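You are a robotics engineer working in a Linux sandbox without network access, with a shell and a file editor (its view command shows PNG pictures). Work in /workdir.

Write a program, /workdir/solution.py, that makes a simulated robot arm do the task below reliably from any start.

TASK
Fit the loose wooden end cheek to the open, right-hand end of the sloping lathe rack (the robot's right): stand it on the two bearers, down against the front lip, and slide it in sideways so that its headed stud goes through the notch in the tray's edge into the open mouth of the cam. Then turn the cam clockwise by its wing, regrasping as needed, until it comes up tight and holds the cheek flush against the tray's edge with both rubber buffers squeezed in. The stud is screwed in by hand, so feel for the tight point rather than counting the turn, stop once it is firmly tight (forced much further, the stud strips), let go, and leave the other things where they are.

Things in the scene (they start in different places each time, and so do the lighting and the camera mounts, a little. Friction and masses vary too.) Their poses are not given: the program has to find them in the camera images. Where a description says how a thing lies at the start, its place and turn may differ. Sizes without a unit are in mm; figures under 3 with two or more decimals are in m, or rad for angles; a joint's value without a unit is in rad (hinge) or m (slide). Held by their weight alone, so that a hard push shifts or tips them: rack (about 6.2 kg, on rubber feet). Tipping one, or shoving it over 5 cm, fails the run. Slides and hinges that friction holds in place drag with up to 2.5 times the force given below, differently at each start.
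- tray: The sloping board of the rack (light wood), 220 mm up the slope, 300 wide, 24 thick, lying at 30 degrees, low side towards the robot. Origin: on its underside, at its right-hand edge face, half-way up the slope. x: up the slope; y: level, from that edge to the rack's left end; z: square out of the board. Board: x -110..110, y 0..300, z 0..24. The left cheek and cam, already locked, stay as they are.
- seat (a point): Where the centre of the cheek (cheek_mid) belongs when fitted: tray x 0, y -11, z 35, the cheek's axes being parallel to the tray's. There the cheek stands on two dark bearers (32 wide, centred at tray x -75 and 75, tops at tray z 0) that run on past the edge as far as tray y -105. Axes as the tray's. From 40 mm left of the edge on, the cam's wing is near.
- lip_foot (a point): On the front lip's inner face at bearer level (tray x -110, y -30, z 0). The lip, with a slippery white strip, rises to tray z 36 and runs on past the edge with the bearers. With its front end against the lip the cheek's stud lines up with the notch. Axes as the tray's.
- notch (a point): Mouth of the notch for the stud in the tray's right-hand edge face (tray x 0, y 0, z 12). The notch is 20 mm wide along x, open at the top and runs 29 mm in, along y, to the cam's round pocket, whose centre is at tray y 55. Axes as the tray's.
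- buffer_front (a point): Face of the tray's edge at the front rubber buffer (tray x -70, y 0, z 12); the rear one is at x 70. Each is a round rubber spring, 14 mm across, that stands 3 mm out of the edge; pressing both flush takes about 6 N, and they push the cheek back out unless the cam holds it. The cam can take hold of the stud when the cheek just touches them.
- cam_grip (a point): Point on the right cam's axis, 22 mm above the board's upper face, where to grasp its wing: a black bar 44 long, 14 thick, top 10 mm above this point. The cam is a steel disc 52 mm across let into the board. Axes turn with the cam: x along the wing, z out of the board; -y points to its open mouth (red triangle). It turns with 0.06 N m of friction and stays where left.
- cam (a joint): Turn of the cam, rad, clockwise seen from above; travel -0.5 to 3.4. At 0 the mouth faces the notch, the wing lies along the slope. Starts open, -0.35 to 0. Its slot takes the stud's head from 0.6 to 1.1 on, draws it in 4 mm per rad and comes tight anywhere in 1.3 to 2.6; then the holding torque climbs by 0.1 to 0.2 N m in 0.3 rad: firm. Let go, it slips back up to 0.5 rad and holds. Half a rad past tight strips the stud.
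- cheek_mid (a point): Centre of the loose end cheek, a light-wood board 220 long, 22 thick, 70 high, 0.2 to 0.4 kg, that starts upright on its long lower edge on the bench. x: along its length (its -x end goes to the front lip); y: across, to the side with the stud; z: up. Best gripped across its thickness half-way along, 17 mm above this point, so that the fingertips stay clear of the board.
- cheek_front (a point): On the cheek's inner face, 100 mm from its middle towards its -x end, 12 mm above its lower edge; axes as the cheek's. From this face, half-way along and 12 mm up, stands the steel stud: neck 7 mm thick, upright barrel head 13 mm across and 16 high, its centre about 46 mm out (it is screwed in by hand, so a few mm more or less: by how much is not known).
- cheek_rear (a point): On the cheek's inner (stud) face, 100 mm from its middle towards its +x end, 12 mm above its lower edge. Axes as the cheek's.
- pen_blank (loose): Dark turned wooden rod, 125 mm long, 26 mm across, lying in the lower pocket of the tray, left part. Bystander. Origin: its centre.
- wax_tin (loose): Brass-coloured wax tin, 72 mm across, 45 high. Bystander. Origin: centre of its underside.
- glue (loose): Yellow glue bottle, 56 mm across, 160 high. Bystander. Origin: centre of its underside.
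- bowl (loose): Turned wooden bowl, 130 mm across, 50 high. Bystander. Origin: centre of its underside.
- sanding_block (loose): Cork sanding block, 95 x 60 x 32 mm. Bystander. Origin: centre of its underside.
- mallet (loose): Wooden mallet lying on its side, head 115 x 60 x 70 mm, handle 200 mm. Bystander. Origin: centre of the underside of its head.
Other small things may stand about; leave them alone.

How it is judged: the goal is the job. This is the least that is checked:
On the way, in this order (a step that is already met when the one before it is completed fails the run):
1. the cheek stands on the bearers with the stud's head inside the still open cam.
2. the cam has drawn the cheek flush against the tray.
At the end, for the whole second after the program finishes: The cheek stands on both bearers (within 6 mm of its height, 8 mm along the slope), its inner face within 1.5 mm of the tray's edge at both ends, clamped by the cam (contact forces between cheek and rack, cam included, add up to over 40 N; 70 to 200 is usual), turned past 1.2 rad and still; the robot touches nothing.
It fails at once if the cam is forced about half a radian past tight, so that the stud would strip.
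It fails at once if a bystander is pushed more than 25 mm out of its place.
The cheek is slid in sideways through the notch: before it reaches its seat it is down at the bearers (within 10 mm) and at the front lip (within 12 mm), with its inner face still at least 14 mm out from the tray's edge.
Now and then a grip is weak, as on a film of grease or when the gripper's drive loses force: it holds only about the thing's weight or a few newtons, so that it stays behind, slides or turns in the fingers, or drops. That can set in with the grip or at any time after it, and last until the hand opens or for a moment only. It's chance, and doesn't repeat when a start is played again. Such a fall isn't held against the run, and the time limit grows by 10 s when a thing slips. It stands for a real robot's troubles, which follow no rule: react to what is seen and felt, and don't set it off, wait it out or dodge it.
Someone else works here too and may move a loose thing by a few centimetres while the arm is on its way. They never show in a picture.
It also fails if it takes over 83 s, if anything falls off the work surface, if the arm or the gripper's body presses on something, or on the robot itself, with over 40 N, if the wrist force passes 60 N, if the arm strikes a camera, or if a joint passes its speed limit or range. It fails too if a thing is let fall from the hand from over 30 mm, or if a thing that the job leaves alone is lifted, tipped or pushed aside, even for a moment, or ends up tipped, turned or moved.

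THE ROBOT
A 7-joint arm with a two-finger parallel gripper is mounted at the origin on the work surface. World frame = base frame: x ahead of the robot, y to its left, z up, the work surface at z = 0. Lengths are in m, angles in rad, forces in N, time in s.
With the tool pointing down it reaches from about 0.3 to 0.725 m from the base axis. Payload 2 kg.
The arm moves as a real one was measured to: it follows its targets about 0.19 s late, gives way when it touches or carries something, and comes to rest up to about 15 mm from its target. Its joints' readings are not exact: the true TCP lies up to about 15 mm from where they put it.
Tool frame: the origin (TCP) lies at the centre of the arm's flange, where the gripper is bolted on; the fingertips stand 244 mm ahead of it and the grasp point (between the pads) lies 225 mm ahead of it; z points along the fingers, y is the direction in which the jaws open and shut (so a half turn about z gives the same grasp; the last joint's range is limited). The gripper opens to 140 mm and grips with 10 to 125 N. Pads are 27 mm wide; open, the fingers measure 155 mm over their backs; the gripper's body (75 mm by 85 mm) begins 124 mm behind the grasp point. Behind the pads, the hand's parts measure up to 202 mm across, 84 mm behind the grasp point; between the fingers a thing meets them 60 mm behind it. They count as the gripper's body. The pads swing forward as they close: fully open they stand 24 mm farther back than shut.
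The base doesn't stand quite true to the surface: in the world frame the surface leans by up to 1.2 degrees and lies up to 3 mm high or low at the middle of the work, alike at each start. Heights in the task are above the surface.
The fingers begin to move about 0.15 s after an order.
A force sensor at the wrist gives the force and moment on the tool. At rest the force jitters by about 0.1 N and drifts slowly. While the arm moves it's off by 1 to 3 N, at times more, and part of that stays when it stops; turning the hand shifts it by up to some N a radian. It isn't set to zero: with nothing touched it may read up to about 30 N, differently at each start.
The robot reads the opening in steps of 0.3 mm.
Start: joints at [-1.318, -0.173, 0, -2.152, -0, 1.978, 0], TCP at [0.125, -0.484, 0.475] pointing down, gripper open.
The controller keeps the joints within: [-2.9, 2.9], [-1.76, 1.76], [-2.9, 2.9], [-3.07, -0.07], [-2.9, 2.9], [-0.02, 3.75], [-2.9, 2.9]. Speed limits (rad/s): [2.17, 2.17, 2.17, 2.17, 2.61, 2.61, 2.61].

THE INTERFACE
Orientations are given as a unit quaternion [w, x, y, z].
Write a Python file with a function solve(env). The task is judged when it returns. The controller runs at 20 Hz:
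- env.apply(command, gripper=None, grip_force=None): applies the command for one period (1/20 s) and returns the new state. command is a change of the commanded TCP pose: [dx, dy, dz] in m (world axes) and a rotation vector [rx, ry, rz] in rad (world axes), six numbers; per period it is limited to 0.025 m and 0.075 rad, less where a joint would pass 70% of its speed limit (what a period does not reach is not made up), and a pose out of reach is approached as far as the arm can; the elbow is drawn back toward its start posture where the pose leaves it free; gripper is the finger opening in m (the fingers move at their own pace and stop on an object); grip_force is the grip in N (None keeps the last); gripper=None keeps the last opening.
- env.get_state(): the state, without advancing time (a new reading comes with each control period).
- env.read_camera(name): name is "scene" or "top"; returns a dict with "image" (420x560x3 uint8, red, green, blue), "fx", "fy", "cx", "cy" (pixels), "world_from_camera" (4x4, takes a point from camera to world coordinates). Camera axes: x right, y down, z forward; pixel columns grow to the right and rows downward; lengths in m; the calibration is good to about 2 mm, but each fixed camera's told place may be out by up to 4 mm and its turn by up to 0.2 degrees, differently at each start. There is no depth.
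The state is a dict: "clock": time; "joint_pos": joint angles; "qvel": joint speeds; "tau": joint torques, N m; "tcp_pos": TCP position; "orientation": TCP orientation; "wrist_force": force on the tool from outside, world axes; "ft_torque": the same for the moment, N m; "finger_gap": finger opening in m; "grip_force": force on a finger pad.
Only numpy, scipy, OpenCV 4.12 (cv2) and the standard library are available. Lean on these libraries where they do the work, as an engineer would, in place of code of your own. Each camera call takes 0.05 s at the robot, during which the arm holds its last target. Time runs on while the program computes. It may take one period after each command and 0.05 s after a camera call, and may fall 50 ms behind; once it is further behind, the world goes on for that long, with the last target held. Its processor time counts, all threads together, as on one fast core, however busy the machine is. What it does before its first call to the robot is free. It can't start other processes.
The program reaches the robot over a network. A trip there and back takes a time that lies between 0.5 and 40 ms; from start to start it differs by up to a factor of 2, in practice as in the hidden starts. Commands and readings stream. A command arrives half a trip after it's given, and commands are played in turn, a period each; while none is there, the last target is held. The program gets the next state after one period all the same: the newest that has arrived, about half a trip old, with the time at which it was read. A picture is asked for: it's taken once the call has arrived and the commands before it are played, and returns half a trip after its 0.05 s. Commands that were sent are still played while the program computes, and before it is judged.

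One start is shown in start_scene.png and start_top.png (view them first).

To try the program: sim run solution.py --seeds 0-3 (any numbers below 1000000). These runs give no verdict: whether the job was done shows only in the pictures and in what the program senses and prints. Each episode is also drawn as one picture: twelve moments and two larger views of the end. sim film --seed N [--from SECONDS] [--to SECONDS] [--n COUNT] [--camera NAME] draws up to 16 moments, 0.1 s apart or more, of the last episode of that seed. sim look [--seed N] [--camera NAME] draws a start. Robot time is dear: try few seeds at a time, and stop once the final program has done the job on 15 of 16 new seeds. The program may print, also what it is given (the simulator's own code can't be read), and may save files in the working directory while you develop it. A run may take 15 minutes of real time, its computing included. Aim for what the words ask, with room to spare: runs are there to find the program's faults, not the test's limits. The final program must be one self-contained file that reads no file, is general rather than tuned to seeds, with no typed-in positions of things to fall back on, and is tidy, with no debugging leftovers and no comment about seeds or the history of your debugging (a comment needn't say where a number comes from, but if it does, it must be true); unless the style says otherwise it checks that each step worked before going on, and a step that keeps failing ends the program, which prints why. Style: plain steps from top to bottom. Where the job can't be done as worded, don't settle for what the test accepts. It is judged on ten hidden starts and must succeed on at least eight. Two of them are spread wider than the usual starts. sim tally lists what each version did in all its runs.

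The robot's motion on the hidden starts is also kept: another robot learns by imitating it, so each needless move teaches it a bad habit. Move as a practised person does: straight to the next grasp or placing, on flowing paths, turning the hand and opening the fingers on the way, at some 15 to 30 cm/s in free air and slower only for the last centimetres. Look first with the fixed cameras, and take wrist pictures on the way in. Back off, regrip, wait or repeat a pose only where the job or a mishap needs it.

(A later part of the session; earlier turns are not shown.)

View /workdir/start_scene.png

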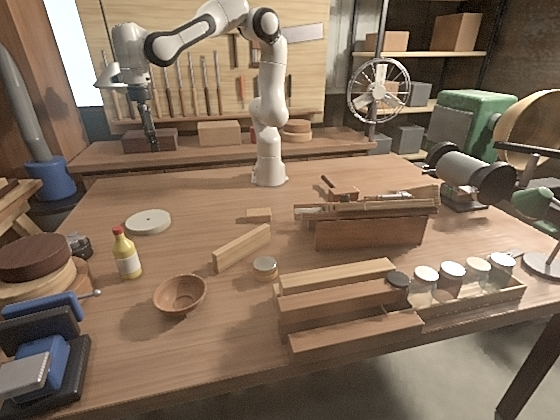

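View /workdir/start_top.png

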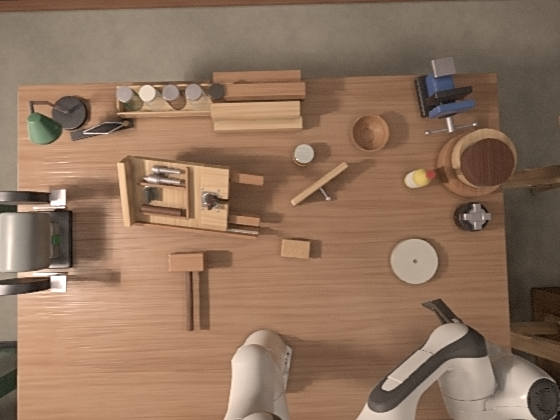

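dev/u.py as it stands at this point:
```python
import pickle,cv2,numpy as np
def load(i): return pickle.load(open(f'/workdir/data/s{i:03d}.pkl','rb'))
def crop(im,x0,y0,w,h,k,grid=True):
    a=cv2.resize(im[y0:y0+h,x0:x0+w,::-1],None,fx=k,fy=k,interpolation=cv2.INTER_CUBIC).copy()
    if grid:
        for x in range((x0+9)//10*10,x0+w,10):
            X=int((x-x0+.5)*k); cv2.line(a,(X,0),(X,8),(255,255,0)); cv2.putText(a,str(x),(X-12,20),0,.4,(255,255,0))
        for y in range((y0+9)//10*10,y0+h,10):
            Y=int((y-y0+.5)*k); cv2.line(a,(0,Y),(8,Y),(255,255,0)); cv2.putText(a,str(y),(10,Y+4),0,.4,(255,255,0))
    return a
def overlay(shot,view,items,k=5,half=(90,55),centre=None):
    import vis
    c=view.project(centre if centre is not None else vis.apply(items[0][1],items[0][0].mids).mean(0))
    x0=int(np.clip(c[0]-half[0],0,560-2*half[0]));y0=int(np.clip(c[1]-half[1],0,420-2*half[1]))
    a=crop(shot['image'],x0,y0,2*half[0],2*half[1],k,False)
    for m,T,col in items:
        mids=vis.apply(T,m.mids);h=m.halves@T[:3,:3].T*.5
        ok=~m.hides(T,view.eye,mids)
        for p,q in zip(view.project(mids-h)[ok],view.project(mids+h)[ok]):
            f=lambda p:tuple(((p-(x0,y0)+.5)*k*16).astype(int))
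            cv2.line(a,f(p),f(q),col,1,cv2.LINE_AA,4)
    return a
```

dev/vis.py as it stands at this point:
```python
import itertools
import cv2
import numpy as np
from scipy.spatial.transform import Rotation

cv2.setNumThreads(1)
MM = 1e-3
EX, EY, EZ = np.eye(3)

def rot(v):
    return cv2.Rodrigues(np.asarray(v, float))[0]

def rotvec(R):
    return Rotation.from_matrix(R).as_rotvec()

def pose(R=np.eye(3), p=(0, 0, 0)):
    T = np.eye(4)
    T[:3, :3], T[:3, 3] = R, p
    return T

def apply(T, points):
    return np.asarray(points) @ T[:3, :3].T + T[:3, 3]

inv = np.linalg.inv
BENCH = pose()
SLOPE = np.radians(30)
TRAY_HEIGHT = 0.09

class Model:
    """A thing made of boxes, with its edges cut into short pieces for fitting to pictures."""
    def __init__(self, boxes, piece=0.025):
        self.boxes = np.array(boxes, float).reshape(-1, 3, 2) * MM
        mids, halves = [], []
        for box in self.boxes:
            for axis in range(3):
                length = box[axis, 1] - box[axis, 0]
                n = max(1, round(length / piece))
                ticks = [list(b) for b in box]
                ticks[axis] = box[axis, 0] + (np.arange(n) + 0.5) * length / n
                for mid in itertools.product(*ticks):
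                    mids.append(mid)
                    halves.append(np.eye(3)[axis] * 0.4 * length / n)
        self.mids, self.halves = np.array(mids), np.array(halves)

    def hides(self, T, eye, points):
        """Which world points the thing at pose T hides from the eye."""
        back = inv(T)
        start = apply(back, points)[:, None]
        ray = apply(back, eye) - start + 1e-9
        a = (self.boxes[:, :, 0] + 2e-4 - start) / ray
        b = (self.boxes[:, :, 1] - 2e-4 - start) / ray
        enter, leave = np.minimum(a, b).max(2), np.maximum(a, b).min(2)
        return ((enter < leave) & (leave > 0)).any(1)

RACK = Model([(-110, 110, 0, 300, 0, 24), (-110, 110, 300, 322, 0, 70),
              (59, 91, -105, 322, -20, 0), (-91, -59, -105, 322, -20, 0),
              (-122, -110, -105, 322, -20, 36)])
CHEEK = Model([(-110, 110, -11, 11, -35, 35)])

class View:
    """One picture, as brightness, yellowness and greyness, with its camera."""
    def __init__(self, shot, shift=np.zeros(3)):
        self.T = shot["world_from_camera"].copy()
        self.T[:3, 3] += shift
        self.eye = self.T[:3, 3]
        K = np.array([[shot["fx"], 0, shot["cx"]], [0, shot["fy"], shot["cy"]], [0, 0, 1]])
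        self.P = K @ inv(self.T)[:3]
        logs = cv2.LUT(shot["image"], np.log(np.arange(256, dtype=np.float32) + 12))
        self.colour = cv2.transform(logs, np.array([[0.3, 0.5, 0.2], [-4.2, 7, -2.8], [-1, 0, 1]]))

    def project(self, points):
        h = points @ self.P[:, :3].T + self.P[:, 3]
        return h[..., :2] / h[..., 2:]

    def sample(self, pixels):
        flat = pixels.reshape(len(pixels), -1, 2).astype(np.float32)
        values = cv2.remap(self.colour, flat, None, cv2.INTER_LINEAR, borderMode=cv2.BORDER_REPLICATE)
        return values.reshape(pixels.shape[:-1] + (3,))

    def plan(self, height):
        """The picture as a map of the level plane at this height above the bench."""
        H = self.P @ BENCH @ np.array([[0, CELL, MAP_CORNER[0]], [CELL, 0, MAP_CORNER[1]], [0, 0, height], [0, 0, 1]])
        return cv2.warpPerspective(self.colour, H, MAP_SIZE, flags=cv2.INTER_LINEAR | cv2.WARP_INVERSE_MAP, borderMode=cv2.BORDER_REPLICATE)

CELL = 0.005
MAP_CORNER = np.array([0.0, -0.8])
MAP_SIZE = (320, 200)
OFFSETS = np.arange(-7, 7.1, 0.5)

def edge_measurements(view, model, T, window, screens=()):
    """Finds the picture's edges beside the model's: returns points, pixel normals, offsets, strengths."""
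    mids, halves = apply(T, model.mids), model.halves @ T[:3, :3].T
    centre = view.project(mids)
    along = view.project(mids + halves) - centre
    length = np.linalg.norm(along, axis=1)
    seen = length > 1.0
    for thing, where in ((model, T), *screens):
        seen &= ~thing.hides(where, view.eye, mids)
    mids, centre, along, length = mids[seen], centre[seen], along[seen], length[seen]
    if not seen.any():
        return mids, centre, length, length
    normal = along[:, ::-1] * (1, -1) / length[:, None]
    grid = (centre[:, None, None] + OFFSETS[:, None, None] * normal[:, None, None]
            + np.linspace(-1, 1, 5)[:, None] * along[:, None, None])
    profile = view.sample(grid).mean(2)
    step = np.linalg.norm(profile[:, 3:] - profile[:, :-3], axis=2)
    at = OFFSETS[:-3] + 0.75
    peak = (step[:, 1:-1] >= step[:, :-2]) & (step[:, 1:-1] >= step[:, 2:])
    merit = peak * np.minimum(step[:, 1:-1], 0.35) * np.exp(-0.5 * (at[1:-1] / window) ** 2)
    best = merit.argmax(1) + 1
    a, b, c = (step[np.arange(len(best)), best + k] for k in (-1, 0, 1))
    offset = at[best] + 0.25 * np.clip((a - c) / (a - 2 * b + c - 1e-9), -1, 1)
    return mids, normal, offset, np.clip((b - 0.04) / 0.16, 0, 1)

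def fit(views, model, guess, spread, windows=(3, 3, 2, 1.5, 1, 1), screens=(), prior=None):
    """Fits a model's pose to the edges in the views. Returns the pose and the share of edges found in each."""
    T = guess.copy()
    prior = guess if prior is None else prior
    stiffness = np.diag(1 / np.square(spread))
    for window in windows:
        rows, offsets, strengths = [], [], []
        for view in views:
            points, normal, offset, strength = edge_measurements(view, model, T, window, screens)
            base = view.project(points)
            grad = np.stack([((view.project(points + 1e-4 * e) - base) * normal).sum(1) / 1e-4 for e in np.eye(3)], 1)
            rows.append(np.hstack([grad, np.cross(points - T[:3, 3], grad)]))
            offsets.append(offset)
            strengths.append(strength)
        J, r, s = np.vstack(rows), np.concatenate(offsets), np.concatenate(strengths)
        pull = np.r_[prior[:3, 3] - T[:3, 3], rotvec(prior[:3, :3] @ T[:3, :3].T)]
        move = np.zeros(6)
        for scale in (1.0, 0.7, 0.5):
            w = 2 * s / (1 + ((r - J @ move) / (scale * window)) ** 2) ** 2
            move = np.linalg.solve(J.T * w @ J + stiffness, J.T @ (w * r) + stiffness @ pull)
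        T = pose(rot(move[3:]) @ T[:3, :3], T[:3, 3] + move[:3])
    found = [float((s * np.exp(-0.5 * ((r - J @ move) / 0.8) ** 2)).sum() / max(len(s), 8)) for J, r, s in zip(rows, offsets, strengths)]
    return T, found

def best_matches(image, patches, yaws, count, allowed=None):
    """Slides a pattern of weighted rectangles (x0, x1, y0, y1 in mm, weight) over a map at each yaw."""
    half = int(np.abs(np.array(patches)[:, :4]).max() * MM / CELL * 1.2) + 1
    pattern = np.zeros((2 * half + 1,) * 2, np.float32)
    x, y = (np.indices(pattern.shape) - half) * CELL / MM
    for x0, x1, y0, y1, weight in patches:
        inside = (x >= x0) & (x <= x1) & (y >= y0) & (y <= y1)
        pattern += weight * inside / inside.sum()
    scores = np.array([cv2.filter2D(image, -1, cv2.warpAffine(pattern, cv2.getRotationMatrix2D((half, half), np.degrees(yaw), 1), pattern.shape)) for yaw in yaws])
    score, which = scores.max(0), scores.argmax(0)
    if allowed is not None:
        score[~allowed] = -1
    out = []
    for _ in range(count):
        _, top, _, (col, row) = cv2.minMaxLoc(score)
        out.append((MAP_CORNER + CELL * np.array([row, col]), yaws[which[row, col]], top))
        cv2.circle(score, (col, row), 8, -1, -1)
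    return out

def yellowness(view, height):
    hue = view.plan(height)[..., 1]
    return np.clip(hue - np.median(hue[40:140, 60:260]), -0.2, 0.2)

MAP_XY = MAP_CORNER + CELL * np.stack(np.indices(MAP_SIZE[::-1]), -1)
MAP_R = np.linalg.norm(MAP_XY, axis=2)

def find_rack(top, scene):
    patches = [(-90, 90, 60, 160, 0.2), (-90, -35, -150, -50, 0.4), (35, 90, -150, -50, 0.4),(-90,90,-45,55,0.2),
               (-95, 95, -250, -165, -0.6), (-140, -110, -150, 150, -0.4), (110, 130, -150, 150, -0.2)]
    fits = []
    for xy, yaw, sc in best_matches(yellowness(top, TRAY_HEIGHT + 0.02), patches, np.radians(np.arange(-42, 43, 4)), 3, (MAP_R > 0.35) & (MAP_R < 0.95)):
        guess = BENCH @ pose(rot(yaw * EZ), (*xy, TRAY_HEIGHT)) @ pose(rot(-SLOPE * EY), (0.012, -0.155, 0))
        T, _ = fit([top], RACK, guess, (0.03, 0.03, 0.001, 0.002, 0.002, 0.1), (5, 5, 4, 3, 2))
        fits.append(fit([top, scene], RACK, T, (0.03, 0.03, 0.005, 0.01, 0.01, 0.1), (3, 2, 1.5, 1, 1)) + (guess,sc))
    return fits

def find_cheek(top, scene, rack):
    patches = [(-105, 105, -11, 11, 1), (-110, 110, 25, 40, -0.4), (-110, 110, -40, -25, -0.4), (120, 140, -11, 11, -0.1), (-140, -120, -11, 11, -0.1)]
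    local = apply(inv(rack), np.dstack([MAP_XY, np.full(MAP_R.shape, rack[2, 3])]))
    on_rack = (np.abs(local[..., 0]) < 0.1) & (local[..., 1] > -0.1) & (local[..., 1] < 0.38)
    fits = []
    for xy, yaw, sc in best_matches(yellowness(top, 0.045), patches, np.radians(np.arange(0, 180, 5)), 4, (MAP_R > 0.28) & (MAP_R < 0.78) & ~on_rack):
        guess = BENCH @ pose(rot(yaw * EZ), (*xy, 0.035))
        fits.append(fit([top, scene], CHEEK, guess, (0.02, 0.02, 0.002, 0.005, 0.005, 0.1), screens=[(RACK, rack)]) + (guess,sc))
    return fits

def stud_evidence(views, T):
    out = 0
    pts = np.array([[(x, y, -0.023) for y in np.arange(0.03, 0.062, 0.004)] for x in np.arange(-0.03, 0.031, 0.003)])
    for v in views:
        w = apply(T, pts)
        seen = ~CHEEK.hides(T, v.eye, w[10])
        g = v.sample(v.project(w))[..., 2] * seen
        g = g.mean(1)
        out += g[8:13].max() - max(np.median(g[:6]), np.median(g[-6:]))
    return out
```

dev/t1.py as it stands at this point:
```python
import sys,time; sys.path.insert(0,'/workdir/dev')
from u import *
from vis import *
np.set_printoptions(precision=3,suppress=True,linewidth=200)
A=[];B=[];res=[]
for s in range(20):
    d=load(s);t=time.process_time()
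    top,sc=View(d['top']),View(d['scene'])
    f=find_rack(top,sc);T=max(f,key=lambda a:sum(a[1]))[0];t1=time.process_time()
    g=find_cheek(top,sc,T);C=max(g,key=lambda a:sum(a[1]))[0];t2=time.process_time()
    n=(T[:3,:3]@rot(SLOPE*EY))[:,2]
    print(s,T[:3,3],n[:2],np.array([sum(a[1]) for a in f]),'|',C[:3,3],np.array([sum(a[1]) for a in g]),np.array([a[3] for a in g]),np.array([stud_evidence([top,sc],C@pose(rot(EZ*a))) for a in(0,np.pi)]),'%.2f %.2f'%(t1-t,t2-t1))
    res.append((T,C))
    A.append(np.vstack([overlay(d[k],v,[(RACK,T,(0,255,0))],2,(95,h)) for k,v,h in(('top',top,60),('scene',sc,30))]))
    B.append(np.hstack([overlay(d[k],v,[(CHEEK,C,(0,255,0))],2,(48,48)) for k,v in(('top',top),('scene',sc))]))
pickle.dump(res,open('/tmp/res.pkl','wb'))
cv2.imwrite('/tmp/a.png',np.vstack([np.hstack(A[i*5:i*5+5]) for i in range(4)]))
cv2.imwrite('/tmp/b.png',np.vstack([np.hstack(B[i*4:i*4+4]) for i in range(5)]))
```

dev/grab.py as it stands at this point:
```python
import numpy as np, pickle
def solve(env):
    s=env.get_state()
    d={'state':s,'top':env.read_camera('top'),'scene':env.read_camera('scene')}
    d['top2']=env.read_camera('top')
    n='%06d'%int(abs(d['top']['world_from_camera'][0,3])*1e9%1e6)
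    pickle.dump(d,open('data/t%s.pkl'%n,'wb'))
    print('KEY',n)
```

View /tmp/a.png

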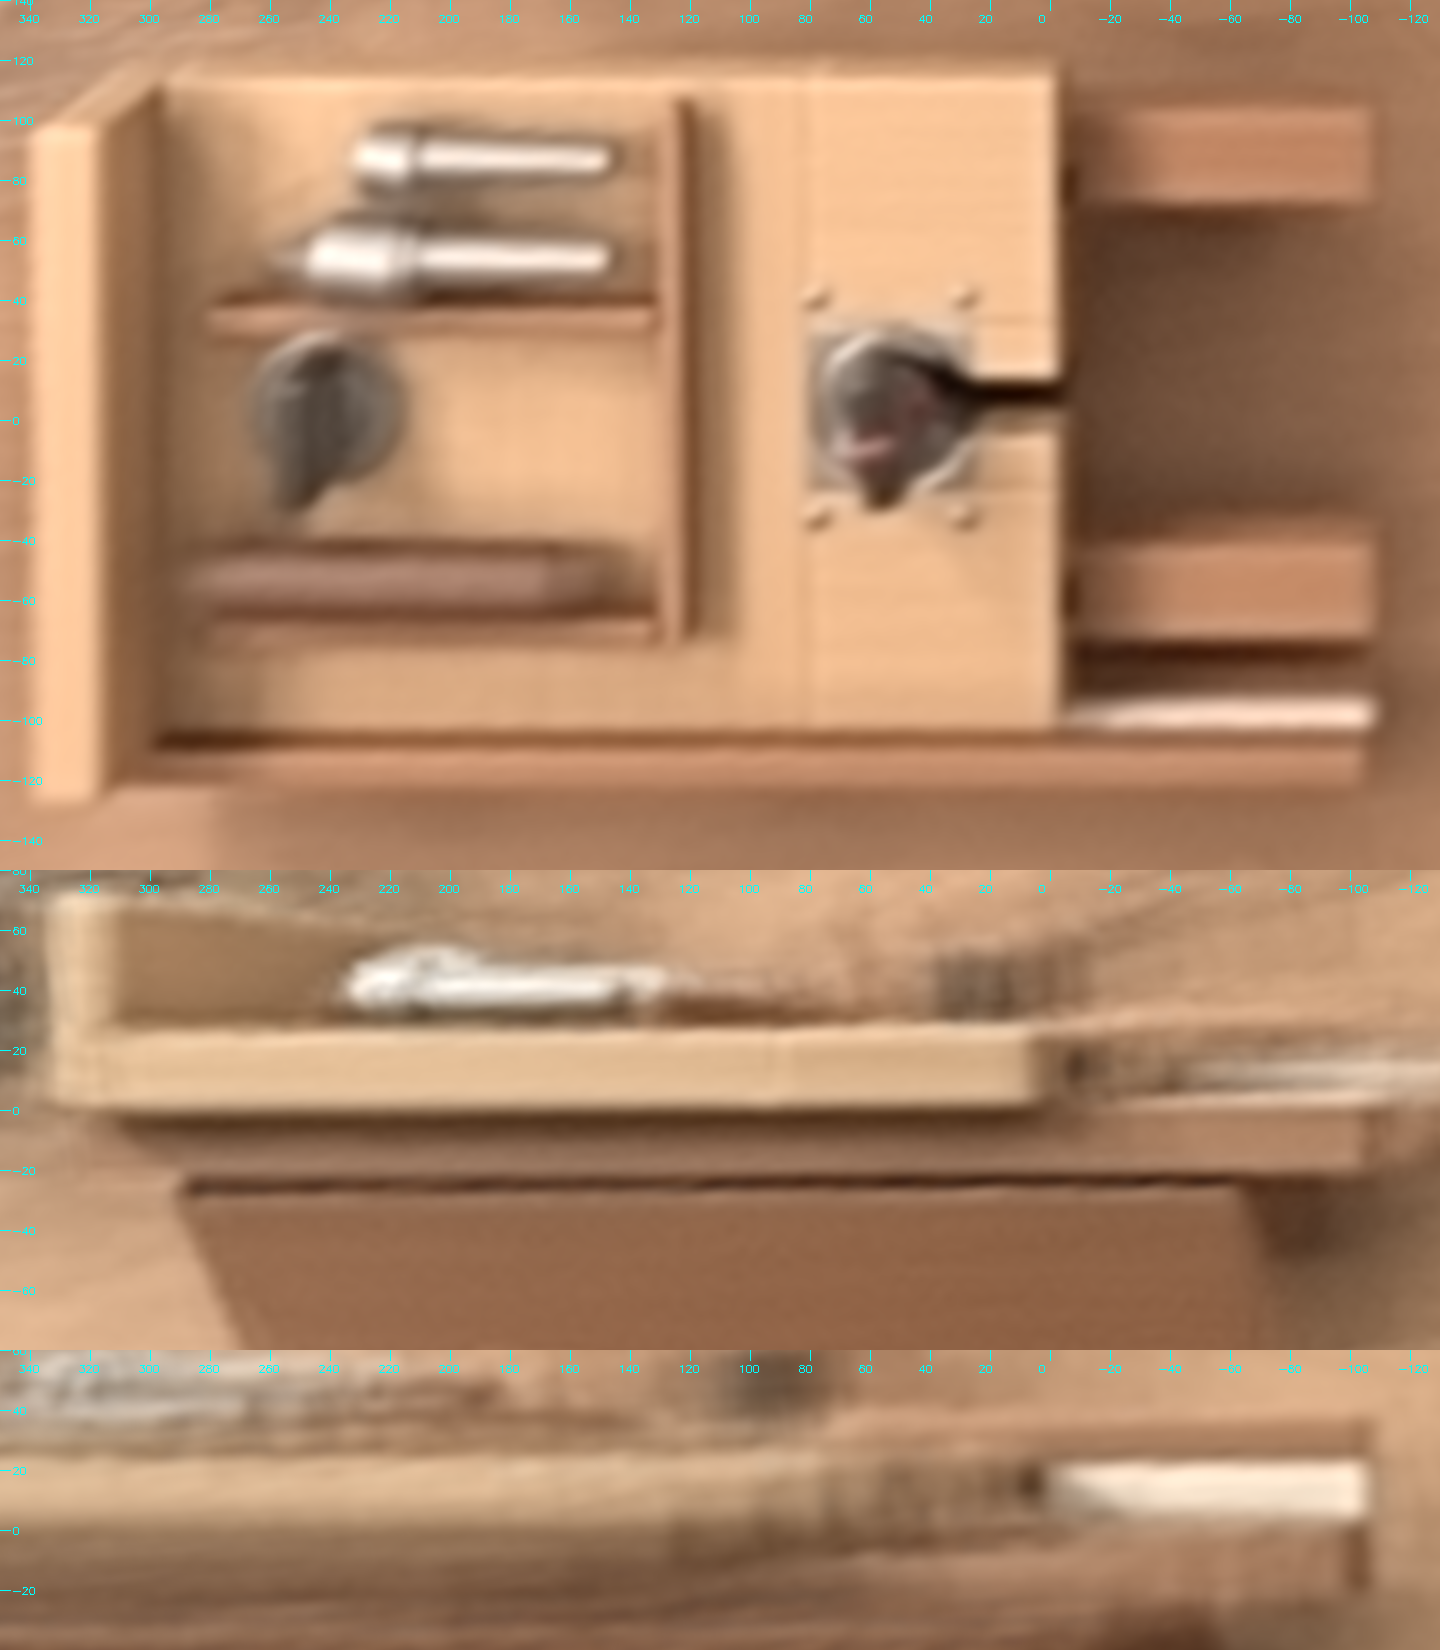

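```bash
cd /workdir; python3 - <<'E'
import re
t=open('dev/vis.py').read()
t=t.replace("""(59, 91, -105, 322, -20, 0), (-91, -59, -105, 322, -20, 0),
              (-122, -110, -105, 322, -20, 36)])""","""(59, 91, -105, 322, -22, 0), (-91, -59, -105, 322, -22, 0),
              (-123, -111, -105, 322, -22, 36), (-111, -110, -105, 0, 2, 23)])""")
t=t.replace("""    hue = view.plan(height)[..., 1]
    return np.clip(hue - np.median(hue[40:140, 60:260]), -0.2, 0.2)""","""    plan = view.plan(height)
    plan -= np.median(plan[40:140:4, 60:260:4], axis=(0, 1))
    wooden = cv2.erode(((np.abs(plan[..., 2]) < 0.2) & (plan[..., 1] < 0.55)).astype(np.uint8), None)
    return np.clip(plan[..., 1], -0.1, 0.2) * wooden""")
t=t.replace("cv2.circle(score, (col, row), 8, -1, -1)","cv2.circle(score, (col, row), 16, -1, -1)")
open('dev/vis.py','w').write(t)
E
OMP_NUM_THREADS=1 OPENBLAS_NUM_THREADS=1 python3 dev/t1.py
cat > dev/t3.py <<'E'
import sys,time; sys.path.insert(0,'/workdir/dev')
from u import *
from vis import *
np.set_printoptions(precision=2,suppress=True,linewidth=200)
DH=[(0,.333,0),(0,0,-1),(0,.316,1),(.0825,0,1),(-.0825,.384,-1),(0,0,1),(.088,.107,1)]
def fk(q):
    T=np.eye(4);F=[]
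    for (a,d,al),x in zip(DH,q):
        T=T@pose(rot(EX*al*np.pi/2),(a,0,0))@pose(rot(EZ*x),(0,0,d));F.append(T)
    return F
q0=np.array([-1.318,-0.173,0,-2.152,0,1.978,0])
def ik(T,q):
    for i in range(100):
        F=fk(q);E=F[-1]
        e=np.r_[T[:3,3]-E[:3,3],rotvec(T[:3,:3]@E[:3,:3].T)]
        J=np.array([np.r_[np.cross(f[:3,2],E[:3,3]-f[:3,3]),f[:3,2]] for f in F]).T
        Ji=np.linalg.pinv(J)
        d=Ji@e*.3+.1*(np.eye(7)-Ji@J)@((q0-q)*W)
        q=q+d
    return q
s=load(0)['state'];print(fk(s['joint_pos'])[-1],s['tcp_pos'],Rotation.from_quat(s['orientation'],scalar_first=True).as_matrix())
res=pickle.load(open('/tmp/res.pkl','rb'))
for s,(T,C) in enumerate(res):
    d=load(s);V=[View(d['top']),View(d['scene'])]
    C=max([C,C@pose(rot(EZ*np.pi))],key=lambda c:stud_evidence(V,c))
    G=pose(rot(EX*np.pi),(0,0,.242))
    W=np.array([0,0,1,0,0,0,0])*3
    a=ik(C@G,q0);b=ik(T@pose(p=(0,.055,.03))@G,q0+[1.5,0,0,0,0,0,0])
    print(s,a,b, 'yaw',np.arctan2(C[1,0],C[0,0]).round(2))
E
python3 dev/t3.py
```

```text
0 [0.566 0.149 0.095] [-0.012  0.012] [1.624 0.501 0.319] | [ 0.501 -0.217  0.039] [1.472 0.641 0.775 0.459] [0.082 0.081 0.073 0.069] [0.316 0.027] 0.22 0.29
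1 [0.619 0.197 0.088] [-0.004  0.006] [1.465 0.534 0.447] | [ 0.469 -0.397  0.033] [1.596 0.846 0.762 0.917] [0.181 0.11  0.097 0.095] [ 0.349 -0.021] 0.27 0.31
2 [0.588 0.141 0.093] [-0.002  0.007] [1.496 0.508 0.512] | [ 0.435 -0.312  0.04 ] [1.435 0.543 0.696 0.65 ] [0.207 0.116 0.112 0.11 ] [ 0.328 -0.035] 0.25 0.24
3 [0.59  0.131 0.091] [-0.009  0.01 ] [1.573 0.467 0.494] | [ 0.427 -0.196  0.035] [1.807 0.722 0.771 1.061] [0.173 0.123 0.117 0.101] [ 0.303 -0.002] 0.18 0.23
4 [0.599 0.015 0.096] [0.002 0.015] [1.452 0.481 0.518] | [ 0.56  -0.257  0.039] [1.56  1.033 0.554 1.018] [0.161 0.118 0.101 0.097] [ 0.277 -0.007] 0.19 0.24
5 [0.534 0.068 0.094] [-0.008  0.006] [1.556 0.561 0.368] | [ 0.497 -0.363  0.038] [1.616 0.907 0.76  0.858] [0.205 0.125 0.12  0.117] [0.01 0.43] 0.19 0.24
6 [0.518 0.145 0.094] [-0.012  0.011] [1.589 0.577 0.268] | [ 0.557 -0.191  0.039] [1.67  0.946 0.553 1.1  ] [0.18  0.111 0.098 0.094] [0.302 0.004] 0.23 0.29
7 [0.584 0.203 0.091] [-0.01   0.011] [1.482 0.48  0.232] | [ 0.49  -0.365  0.039] [1.486 0.919 0.901 1.031] [0.184 0.138 0.136 0.116] [0.317 0.01 ] 0.25 0.22
8 [0.563 0.191 0.086] [-0.007  0.005] [1.479 0.507 0.464] | [ 0.467 -0.26   0.033] [1.555 0.994 0.375 0.722] [0.121 0.076 0.075 0.074] [0.343 0.011] 0.21 0.25
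9 [ 0.516 -0.003  0.097] [-0.016  0.005] [1.467 0.441 0.454] | [ 0.762 -0.038  0.034] [1.151 1.154 0.622 0.69 ] [0.115 0.082 0.069 0.064] [-0.002  0.005] 0.21 0.27
10 [ 0.566 -0.031  0.093] [-0.007  0.004] [1.565 0.459 0.416] | [ 0.405 -0.36   0.036] [1.366 0.757 0.628 0.871] [0.21  0.128 0.121 0.115] [0.002 0.308] 0.25 0.30
11 [0.54  0.128 0.092] [-0.004  0.018] [1.434 0.496 0.607] | [ 0.538 -0.284  0.034] [1.437 0.911 0.841 0.852] [0.118 0.072 0.071 0.066] [-0.007  0.346] 0.25 0.30
12 [0.633 0.138 0.085] [ 0.011 -0.006] [1.007 0.605 0.517] | [ 0.408 -0.337  0.033] [1.315 0.884 1.072 0.929] [0.1   0.082 0.063 0.062] [ 0.294 -0.001] 0.26 0.29
13 [0.636 0.18  0.096] [0.002 0.009] [1.246 0.566 0.473] | [ 0.487 -0.269  0.036] [1.427 0.778 0.73  0.792] [0.129 0.076 0.071 0.069] [0.01 0.44] 0.26 0.28
14 [0.556 0.062 0.095] [-0.024  0.008] [1.46  0.527 0.504] | [ 0.447 -0.217  0.036] [1.611 1.087 1.01  0.843] [0.189 0.136 0.116 0.103] [-0.001  0.463] 0.20 0.25
15 [0.552 0.105 0.092] [-0.007  0.008] [1.53  0.545 0.588] | [ 0.408 -0.343  0.036] [1.251 0.691 0.713 0.675] [0.149 0.099 0.095 0.087] [0.018 0.347] 0.21 0.25
16 [ 0.613 -0.047  0.089] [-0.01  0.01] [1.429 0.48  0.611] | [ 0.414 -0.292  0.035] [1.558 0.963 1.056 0.586] [0.204 0.117 0.107 0.106] [ 0.275 -0.   ] 0.20 0.22
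17 [0.516 0.014 0.089] [-0.002  0.014] [1.55  0.357 0.424] | [ 0.51  -0.235  0.033] [1.527 0.744 0.822 0.623] [0.195 0.111 0.107 0.1  ] [0.    0.329] 0.19 0.25
18 [0.619 0.151 0.091] [-0.005  0.001] [1.521 0.555 0.504] | [ 0.502 -0.186  0.033] [1.44  1.084 0.917 0.794] [0.155 0.115 0.096 0.094] [0.003 0.56 ] 0.27 0.32
19 [0.559 0.12  0.091] [0.001 0.014] [1.45  0.42  0.474] | [ 0.538 -0.228  0.04 ] [1.54  0.733 0.729 0.752] [0.137 0.104 0.084 0.079] [0.001 0.386] 0.20 0.23
[[ 0.25 -0.97  0.    0.13]
 [-0.97 -0.25 -0.   -0.48]
 [ 0.    0.   -1.    0.48]
 [ 0.    0.    0.    1.  ]] [ 0.13 -0.48  0.48] [[ 0.25 -0.97  0.  ]
 [-0.97 -0.25 -0.  ]
 [ 0.    0.   -1.  ]]
0 [-0.41  0.2   0.   -2.23 -0.    2.44 -1.41] [ 0.43 -0.01  0.   -2.43 -0.88  2.72  1.41] yaw 1.01
1 [-0.7   0.39  0.   -1.96 -0.    2.35 -1.63] [ 0.37  0.08 -0.   -2.41 -0.62  2.99  0.76] yaw 0.93
2 [-0.62  0.18  0.   -2.27 -0.    2.44 -1.23] [ 0.38  0.03  0.   -2.4  -0.84  2.77  1.31] yaw 0.61
3 [-0.43  0.02  0.   -2.49 -0.    2.52 -1.8 ] [ 0.29 -0.02  0.   -2.51 -0.81  2.95  1.01] yaw 1.37
4 [-0.43  0.38  0.   -1.96 -0.    2.34 -1.93] [ 0.11 -0.04  0.   -2.51 -0.78  2.91  1.03] yaw 1.5
5 [-0.63  0.38  0.   -1.96 -0.    2.34  1.44] [ 0.21 -0.2   0.   -2.69 -0.88  2.93  1.14] yaw -2.07
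6 [-0.33  0.31  0.   -2.07 -0.    2.38  3.64] [ 0.41 -0.17  0.   -2.65 -0.93  2.85  1.3 ] yaw 2.31
7 [-0.64  0.37  0.   -1.98 -0.    2.35 -2.36] [ 0.49  0.08  0.   -2.34 -0.86  2.73  1.35] yaw 1.72
8 [-0.51  0.19  0.   -2.27 -0.    2.46  3.61] [ 0.4  -0.03  0.   -2.53 -0.85  2.95  1.08] yaw 2.17
9 [-0.05  0.86  0.   -1.16 -0.    2.02  1.52] [ 0.11 -0.36 -0.   -2.94  0.04  3.12 -0.06] yaw -1.57
10 [-0.73  0.2   0.   -2.25 -0.    2.45 -0.07] [-0.01 -0.14  0.   -2.67 -0.73  3.03  0.85] yaw -0.65
11 [-0.49  0.37  0.   -1.99  0.    2.36  2.58] [ 0.4  -0.09  0.   -2.54 -0.91  2.76  1.39] yaw -3.07
12 [-0.69  0.18  0.   -2.29 -0.    2.47 -1.88] [ 0.3   0.11 -0.   -2.34 -0.7   2.89  0.99] yaw 1.19
13 [-0.5   0.24  0.   -2.19 -0.    2.43  2.36] [ 0.4   0.15 -0.   -2.25 -0.74  2.77  1.14] yaw -2.87
14 [-0.45  0.09  0.   -2.4  -0.    2.49  1.39] [ 0.15 -0.19  0.   -2.78 -0.42  3.13  0.4 ] yaw -1.84
15 [-0.7   0.18  0.   -2.27  0.    2.45  2.14] [ 0.34 -0.09  0.   -2.54 -0.9   2.8   1.35] yaw -2.84
16 [-0.61  0.11  0.   -2.37 -0.    2.48 -1.15] [-0.04 -0.02  0.   -2.58 -0.46  3.09  0.49] yaw 0.54
17 [-0.43  0.25  0.   -2.17 -0.    2.43  2.1 ] [ 0.07 -0.27  0.   -2.82 -0.78  3.03  0.88] yaw -2.53
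18 [-0.35  0.19  0.   -2.27 -0.    2.46  2.03] [ 0.38  0.12  0.   -2.3  -0.81  2.76  1.28] yaw -2.38
19 [-0.4   0.3   0.   -2.09 -0.    2.38  0.89] [ 0.37 -0.05  0.   -2.5  -0.88  2.78  1.33] yaw -1.29
```

```bash
cd /workdir; python3 - <<'E'
t=open('dev/vis.py').read()
t=t.replace("BENCH = pose()","BENCH = pose(rot((-0.010, -0.008, 0)), (0, 0, -0.004))")
t=t.replace("TRAY_HEIGHT = 0.09","TRAY_HEIGHT = 0.092")
i=t.index('def best_matches')
t=t[:i]+'''def search(views, model, guess, shifts, turns, screens=()):
    """The pose with the strongest edges among shifts (world) and turns (rotation vectors) of a guess."""
    score = np.zeros((len(turns), len(shifts)))
    for view in views:
        for k, turn in enumerate(turns):
            T = pose(rot(turn) @ guess[:3, :3], guess[:3, 3])
            mids, centre, along, normal = visible_edges(view, model, T, screens)
            if len(mids):
                slide = view.project(T[:3, 3] + shifts) - view.project(T[:3, 3])
                at = centre + slide[:, None]
                step = view.sample(at + normal) - view.sample(at - normal)
                score[k] += np.minimum(np.sqrt(np.einsum("ijk,ijk->ij", step, step)), 0.25).mean(1)
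    k, j = np.unravel_index(score.argmax(), score.shape)
    return pose(rot(turns[k]) @ guess[:3, :3], guess[:3, 3] + shifts[j])

def grid(step, *reaches):
    """Points a step apart, out to the given reach along each of three axes."""
    return np.array(list(itertools.product(*(np.arange(-round(r / step), round(r / step) + 1) * step for r in reaches))))

'''+t[i:]
a=t.index('def edge_measurements');b=t.index("    grid = (centre")
t=t[:a]+'''def visible_edges(view, model, T, screens):
    """The model's edge pieces in sight: world points, and pixel centres, half lengths and normals."""
    mids = apply(T, model.mids)
    centre = view.project(mids)
    along = view.project(mids + model.halves @ T[:3, :3].T) - centre
    length = np.linalg.norm(along, axis=1, keepdims=True)
    seen = length[:, 0] > 1.0
    for thing, where in ((model, T), *screens):
        seen &= ~thing.hides(where, view.eye, mids)
    return mids[seen], centre[seen], along[seen], along[seen, ::-1] * (1, -1) / length[seen]

def edge_measurements(view, model, T, window, screens):
    """Finds the picture's edges beside the model's: returns points, pixel normals, offsets, strengths."""
    mids, centre, along, normal = visible_edges(view, model, T, screens)
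    if not len(mids):
        return mids, normal, np.zeros(0), np.zeros(0)
'''+t[b:].replace("    grid = (centre","    pixels = (centre").replace("view.sample(grid)","view.sample(pixels)")
a=t.index("        T, _ = fit([top], RACK");b=t.index("    return fits",a)
t=t[:a]+'''        T = search([top], RACK, guess, grid(0.003, 0.021, 0.021, 0), grid(0.02, 0, 0, 0.08))
        T, _ = fit([top], RACK, T, (0.03, 0.03, 0.001, 0.002, 0.002, 0.1), (2, 1.5), prior=guess)
        fits.append(fit([top, scene], RACK, T, (0.03, 0.03, 0.004, 0.005, 0.005, 0.1), (2.5, 2, 1.5, 1, 1), prior=guess) + (guess,sc))
'''+t[b:]
t=t.replace("4)), 3, (MAP_R","4)), 2, (MAP_R")
t=t.replace("        fits.append(fit([top, scene], CHEEK, guess, (0.02, 0.02, 0.002, 0.005, 0.005, 0.1), screens=[(RACK, rack)]) + (guess,sc))",
"""        T = search([top, scene], CHEEK, guess, grid(0.003, 0.018, 0.018, 0), grid(0.03, 0, 0, 0.09))
        fits.append(fit([top, scene], CHEEK, T, (0.02, 0.02, 0.003, 0.005, 0.005, 0.1), (2, 1.5, 1, 1), screens=[(RACK, rack)]) + (guess,sc))""")
open('dev/vis.py','w').write(t)
t=open('dev/t1.py').read()
t=t.replace("C=max(g,key=lambda a:sum(a[1]))","C=max(g,key=lambda a:sum(a[1])+10*a[3])")
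t+="print(np.mean([(T[:3,:3]@rot(SLOPE*EY))[:,2] for T,C in res],0),np.mean([(inv(BENCH)@T)[2,3] for T,C in res]),np.mean([(inv(BENCH)@C)[2,3] for T,C in res]))\n"
open('dev/t1.py','w').write(t)
E
OMP_NUM_THREADS=1 OPENBLAS_NUM_THREADS=1 python3 dev/t1.py
cat > dev/ctl.py <<'E'

DT = 0.05
REACH = 0.225
DOWN = rot(np.pi * EX)
def smooth(u):
    u = np.clip(u, 0, 1)
    return u * u * (3 - 2 * u)
def heading(R):
    return np.arctan2(R[1, 0], R[0, 0])
def wrap(a):
    return (a + np.pi) % (2 * np.pi) - np.pi

class Arm:
    def __init__(self, env):
        self.env = env
        self.read(env.get_state())
        self.sent = self.at.copy()
        self.goal = self.at.copy()
        self.recent = [self.goal] * 5
        self.trim = np.zeros(6)
        self.zero = np.zeros(6)
        self.raws = [self.raw] * 6
    def read(self, s):
        self.state = s
        R = Rotation.from_quat(s["orientation"], scalar_first=True).as_matrix()
        self.at = pose(R, s["tcp_pos"] + REACH * R[:, 2])
        self.raw = np.r_[s["wrist_force"], s["ft_torque"]]
    def tare(self):
        self.zero = np.mean(self.raws[-4:], 0)
    @property
    def force(self):
        return (self.raw - self.zero)[:3]
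    def step(self, goal=None, gain=0.1, free=np.eye(3), **grip):
        self.goal = self.goal if goal is None else goal
        due = self.recent[0]
        self.recent = self.recent[1:] + [self.goal]
        self.trim[:3] += gain * free @ (due[:3, 3] - self.at[:3, 3])
        self.trim[3:] += gain * rotvec(due[:3, :3] @ self.at[:3, :3].T)
        self.trim = np.clip(self.trim, -np.repeat([0.04, 0.1], 3), np.repeat([0.04, 0.1], 3))
        want = pose(rot(self.trim[3:]) @ self.goal[:3, :3], self.goal[:3, 3] + self.trim[:3])
        turn = rotvec(want[:3, :3] @ self.sent[:3, :3].T)
        turn *= min(1, 0.074 / (np.linalg.norm(turn) + 1e-9))
        R = rot(turn) @ self.sent[:3, :3]
        move = want[:3, 3] - self.sent[:3, 3] - REACH * (R[:, 2] - self.sent[:3, 2])
        move *= min(1, 0.024 / (np.linalg.norm(move) + 1e-9))
        self.sent = pose(R, self.sent[:3, 3] + move + REACH * (R[:, 2] - self.sent[:3, 2]))
        self.read(self.env.apply(np.r_[move, turn], **grip))
        self.raws = self.raws[1:] + [self.raw]
        self.env.note(goal=self.goal, sent=self.sent, trim=self.trim.copy(), zero=self.zero)
    def wait(self, t, **k):
        for _ in range(round(t / DT)):
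            self.step(**k)
    def path(self, end, via=(), speed=0.25, spin=None, turning=(0, 1)):
        start = self.goal
        points = np.array([start[:3, 3], *via, end[:3, 3]])
        curve = BPoly(points[:, None], [0, 1])(np.linspace(0, 1, 60))
        run = np.r_[0, np.cumsum(np.linalg.norm(np.diff(curve, axis=0), axis=1))]
        spin = 0 if spin is None else spin
        rest = rotvec(end[:3, :3] @ (rot(spin * EZ) @ start[:3, :3]).T)
        angle = np.linalg.norm(rest + spin * EZ)
        n = int(max(1.35 * run[-1] / speed, 1.5 * angle / 1.35 / (turning[1] - turning[0]), 0.4) / DT) + 1
        for k in range(1, n + 1):
            s = smooth((k / n - turning[0]) / (turning[1] - turning[0]))
            p = [np.interp(smooth(k / n) * run[-1], run, c) for c in curve.T]
            yield pose(rot(s * rest) @ rot(s * spin * EZ) @ start[:3, :3], p)
    def go(self, *a, gain=0.05, grip={}, **k):
        for T in self.path(*a, **k):
            self.step(T, gain, **grip)

def solve(env):
    arm = Arm(env)
    top, scene = View(env.read_camera("top")), View(env.read_camera("scene"))
    rack = max(find_rack(top, scene), key=lambda a: sum(a[1]))[0]
    C = max(find_cheek(top, scene, rack), key=lambda a: sum(a[1]) + 10 * a[3])[0]
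    C = max([C, C @ pose(rot(EZ * np.pi))], key=lambda c: stud_evidence([top, scene], c))
    env.keep(rack=rack, cheek=C)
    def snap(tag):
        env.tag(tag); env.read_camera("top"); env.read_camera("scene")
    HOLD = pose(DOWN, (0, 0, 0.017))
    grasp = C @ HOLD
    az = lambda T: np.arctan2(T[1, 3], T[0, 3])
    q7 = wrap(az(grasp) - heading(grasp))
    spin = az(grasp) - q7 - heading(arm.goal)
    env.tag('approach')
    arm.go(C @ pose(p=(0, 0, 0.07)) @ HOLD, via=[grasp[:3, 3] + 0.2 * EZ], spin=spin, grip=dict(gripper=0.085))
    arm.wait(0.5); snap('pre')
    arm.go(grasp, speed=0.12, gain=0.1); arm.wait(0.5); snap('atgrasp')
    arm.tare()
    arm.wait(1.2, gain=0, gripper=0.0, grip_force=60); snap('closed')
    X, Y, Z = rack[:3, :3].T
    hover = rack @ pose(p=(0.02, -0.083, 0.035 + 0.045)) @ HOLD
    spin = heading(hover) - (az(grasp) - q7)
    arm.go(hover, via=[grasp[:3, 3] + 0.22 * EZ, hover[:3, 3] + 0.12 * Z], spin=spin, turning=(0.2, 0.95))
    arm.wait(1.0); snap('hover')
    arm.tare()
    def push(v, force, n=200):
        u = v / np.linalg.norm(v)
        for _ in range(n):
            T = arm.goal.copy(); T[:3, 3] += v * DT
            arm.step(T, 0)
            if -arm.force @ u > force: break
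    push(-0.03 * Z, 7); arm.wait(0.6, gain=0); snap('down')
    push(-0.02 * X, 9); arm.wait(0.6, gain=0); snap('lip')
    push(0.03 * Y, 14); arm.wait(0.6, gain=0); snap('in')
    seat = arm.at.copy()
    arm.wait(1.0, gain=0, gripper=0.05); snap('released')
    arm.goal = seat; arm.trim[:3] = 0
    wing = pose(rot(0.17 * Z) @ rack[:3, :3] @ DOWN, seat[:3, 3] + 0.067 * Y + 0.0 * Z)
    arm.go(pose(wing[:3, :3], wing[:3, 3] + 0.035 * Z), via=[seat[:3, 3] + 0.08 * Z], speed=0.15, gain=0.1)
    arm.wait(0.6); snap('overwing')
    arm.go(wing, speed=0.08, gain=0.1); arm.wait(0.6); snap('atwing')
    arm.tare()
    arm.wait(1.0, gain=0, gripper=0.0, grip_force=60); snap('wing')
    for k in range(150):
        arm.step(pose(rot(-0.02 * Z) @ arm.goal[:3, :3], arm.goal[:3, 3]), 0)
        if (arm.raw - arm.zero)[3:] @ Z > 0.42 or arm.state['joint_pos'][6] > 2.7: break
    arm.wait(0.5, gain=0); snap('turned')
    arm.wait(1.0, gain=0, gripper=0.05); snap('letgo')
    arm.go(pose(arm.goal[:3, :3], arm.goal[:3, 3] + 0.08 * Z)); arm.wait(0.3); snap('end')
E
cat > dev/wrap.py <<'E'

_solve = solve
class _Log:
    def __init__(s, env): s.env=env; s.rows=[]; s.shots=[]; s.kept={}; s.t='start'; s.key=None
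    def get_state(s): return s.env.get_state()
    def apply(s, c, **k):
        st=s.env.apply(c, **k); s.rows.append(dict(st, cmd=c, tag=s.t, **{'c_'+a:b for a,b in k.items()})); return st
    def note(s, **k): s.rows[-1].update(k)
    def keep(s, **k): s.kept.update(k)
    def tag(s, t): s.t=t
    def read_camera(s, n):
        r=s.env.read_camera(n); s.shots.append((s.t,n,len(s.rows),r,s.env.get_state()))
        if s.key is None: s.key='%06d'%int(abs(r['world_from_camera'][0,3])*1e9%1e6); print('KEY',s.key)
        return r
def solve(env):
    import pickle
    e=_Log(env)
    try: _solve(e)
    finally: pickle.dump(dict(rows=e.rows,shots=e.shots,kept=e.kept),open('data/t%s.pkl'%e.key,'wb'))
E
cat > dev/go.sh <<'E'
#!/bin/bash
cd /workdir; sim run $1 --seeds $2 > /tmp/o.txt; python3 - <<'P'
import re,os
t=open('/tmp/o.txt').read()
for s,k in re.findall(r'seed (\d+):.*?KEY (\d+)',t,re.S):
    if os.path.exists(f'data/t{k}.pkl'): os.rename(f'data/t{k}.pkl',f'data/r{int(s):03d}.pkl')
P
grep -v KEY /tmp/o.txt
E
chmod +x dev/go.sh; (echo "from scipy.interpolate import BPoly"; cat dev/vis.py dev/ctl.py dev/wrap.py) > dev/exp.py; dev/go.sh dev/exp.py 3-3
```

```text
0 [0.566 0.148 0.095] [-0.011  0.012] [1.627 0.517] | [ 0.501 -0.217  0.039] [1.527 0.675 0.702 0.585] [0.082 0.081 0.073 0.069] [0.318 0.026] 0.22 0.25
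1 [0.619 0.197 0.088] [-0.006  0.008] [1.465 0.501] | [ 0.47  -0.397  0.033] [1.593 0.942 0.978 1.059] [0.18  0.109 0.097 0.095] [ 0.351 -0.022] 0.22 0.32
2 [0.588 0.141 0.093] [-0.006  0.01 ] [1.517 0.52 ] | [ 0.436 -0.313  0.042] [1.548 0.946 0.929 0.84 ] [0.206 0.116 0.111 0.108] [ 0.322 -0.036] 0.20 0.24
3 [0.59  0.131 0.091] [-0.009  0.011] [1.568 0.478] | [ 0.427 -0.196  0.035] [1.821 0.94  0.863 1.119] [0.176 0.123 0.116 0.098] [ 0.301 -0.002] 0.19 0.24
4 [0.599 0.015 0.096] [-0.001  0.016] [1.453 0.502] | [ 0.561 -0.257  0.04 ] [1.612 0.967 0.683 1.164] [0.16  0.117 0.101 0.096] [ 0.285 -0.008] 0.19 0.24
5 [0.534 0.068 0.094] [-0.01   0.009] [1.573 0.473] | [ 0.498 -0.363  0.039] [1.593 1.139 1.109 1.08 ] [0.206 0.125 0.119 0.116] [0.01  0.442] 0.18 0.23
6 [0.518 0.145 0.094] [-0.011  0.011] [1.586 0.515] | [ 0.558 -0.191  0.039] [1.704 1.078 0.916 0.791] [0.18  0.111 0.098 0.096] [0.293 0.002] 0.19 0.25
7 [0.584 0.203 0.091] [-0.01   0.012] [1.474 0.462] | [ 0.491 -0.363  0.041] [1.615 0.921 0.913 1.17 ] [0.191 0.139 0.137 0.122] [0.329 0.009] 0.19 0.23
8 [0.563 0.191 0.086] [-0.01   0.009] [1.491 0.578] | [ 0.467 -0.26   0.032] [1.572 0.927 0.849 1.021] [0.121 0.077 0.074 0.073] [0.348 0.013] 0.20 0.29
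9 [ 0.516 -0.003  0.098] [-0.015  0.007] [1.465 0.438] | [ 0.423 -0.388  0.041] [1.211 1.14  0.68  0.769] [0.114 0.081 0.069 0.065] [ 0.284 -0.003] 0.23 0.27
10 [ 0.566 -0.031  0.093] [-0.008  0.007] [1.562 0.483] | [ 0.405 -0.36   0.037] [1.405 0.75  0.842 0.808] [0.209 0.128 0.119 0.117] [0.003 0.296] 0.19 0.23
11 [0.535 0.128 0.09 ] [-0.008  0.01 ] [1.623 0.579] | [ 0.538 -0.285  0.034] [1.383 0.962 0.882 0.915] [0.118 0.072 0.071 0.066] [-0.008  0.342] 0.18 0.22
12 [0.609 0.14  0.089] [-0.009  0.014] [1.534 0.589] | [ 0.409 -0.337  0.033] [1.315 0.765 0.913 0.802] [0.1   0.088 0.082 0.062] [ 0.296 -0.001] 0.20 0.30
13 [0.63  0.18  0.095] [-0.006  0.007] [1.396 0.577] | [ 0.489 -0.269  0.038] [1.448 0.938 0.794 0.875] [0.129 0.076 0.074 0.069] [-0.001  0.457] 0.24 0.30
14 [0.556 0.062 0.095] [-0.02   0.009] [1.448 0.518] | [ 0.447 -0.217  0.037] [1.684 1.038 0.972 1.082] [0.191 0.13  0.117 0.104] [-0.     0.476] 0.26 0.35
15 [0.552 0.105 0.092] [-0.007  0.009] [1.531 0.58 ] | [ 0.41  -0.343  0.038] [1.274 1.188 1.205 0.857] [0.149 0.098 0.095 0.087] [0.018 0.348] 0.28 0.32
16 [ 0.613 -0.047  0.089] [-0.011  0.01 ] [1.443 0.672] | [ 0.415 -0.292  0.036] [1.594 1.102 0.932 1.08 ] [0.203 0.117 0.106 0.106] [0.238 0.006] 0.24 0.31
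17 [0.516 0.014 0.089] [-0.005  0.014] [1.546 0.404] | [ 0.51  -0.235  0.033] [1.58  0.909 0.969 0.97 ] [0.195 0.111 0.107 0.1  ] [0.001 0.332] 0.25 0.34
18 [0.619 0.152 0.09 ] [-0.01   0.007] [1.524 0.584] | [ 0.502 -0.186  0.033] [1.466 1.307 1.171 0.888] [0.155 0.115 0.096 0.095] [0.004 0.565] 0.26 0.32
19 [0.559 0.121 0.09 ] [-0.007  0.017] [1.491 0.411] | [ 0.538 -0.228  0.041] [1.635 1.069 0.719 1.072] [0.137 0.103 0.084 0.079] [0.001 0.386] 0.26 0.32
[-0.009  0.011  1.   ] 0.09229059905361807 0.03440673446730493
seed 3: stopped at 26.24 s: the force at the wrist passed 60 N (26.24 s, 0.28 s of it while the program computed)
  peaks (forces smoothed over 0.04 s; joint_speed as a share of its limit): {'wrist_N': 60.12, 'joint_speed': 0.63}; upsets: ['cheek was moved 25 mm at 2.0 s']
  printed:
seed 3 drawn, picture: /workdir/pics/film_23_3.png
1 run
```

View /workdir/pics/film_23_3.png

```bash
cd /workdir; ls data | grep -v ^s; cat /tmp/o.txt; python3 -c "import matplotlib"
```

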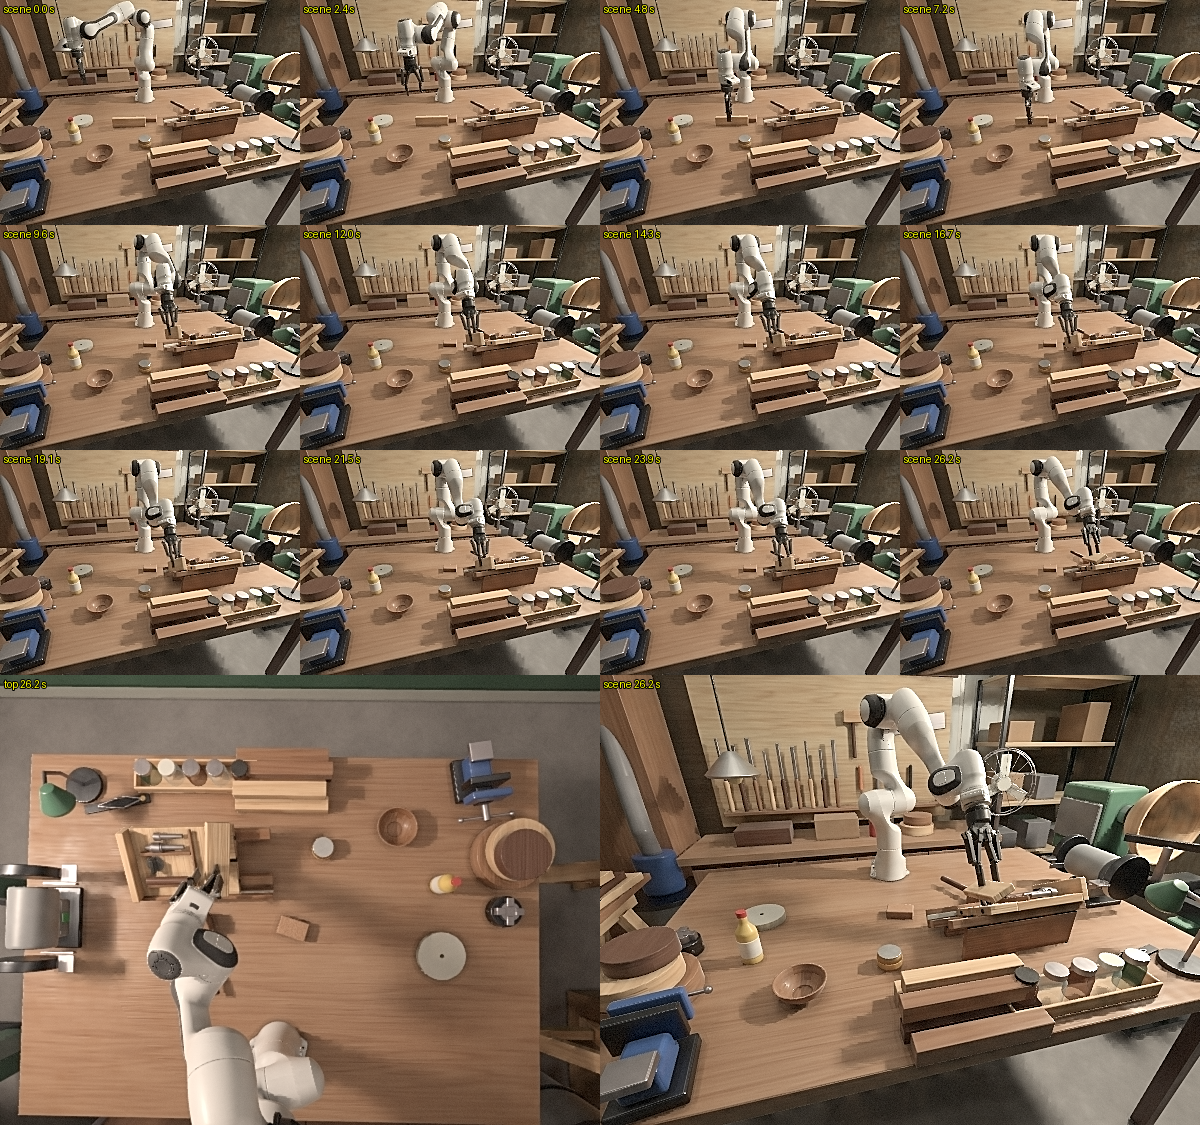

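```text
r003.pkl
seed 3: stopped at 26.24 s: the force at the wrist passed 60 N (26.24 s, 0.28 s of it while the program computed)
  peaks (forces smoothed over 0.04 s; joint_speed as a share of its limit): {'wrist_N': 60.12, 'joint_speed': 0.63}; upsets: ['cheek was moved 25 mm at 2.0 s']
  printed:
    KEY 334699
seed 3 drawn, picture: /workdir/pics/film_23_3.png
1 run
Traceback (most recent call last):
  File "<string>", line 1, in <module>
    import matplotlib
ModuleNotFoundError: No module named 'matplotlib'
```

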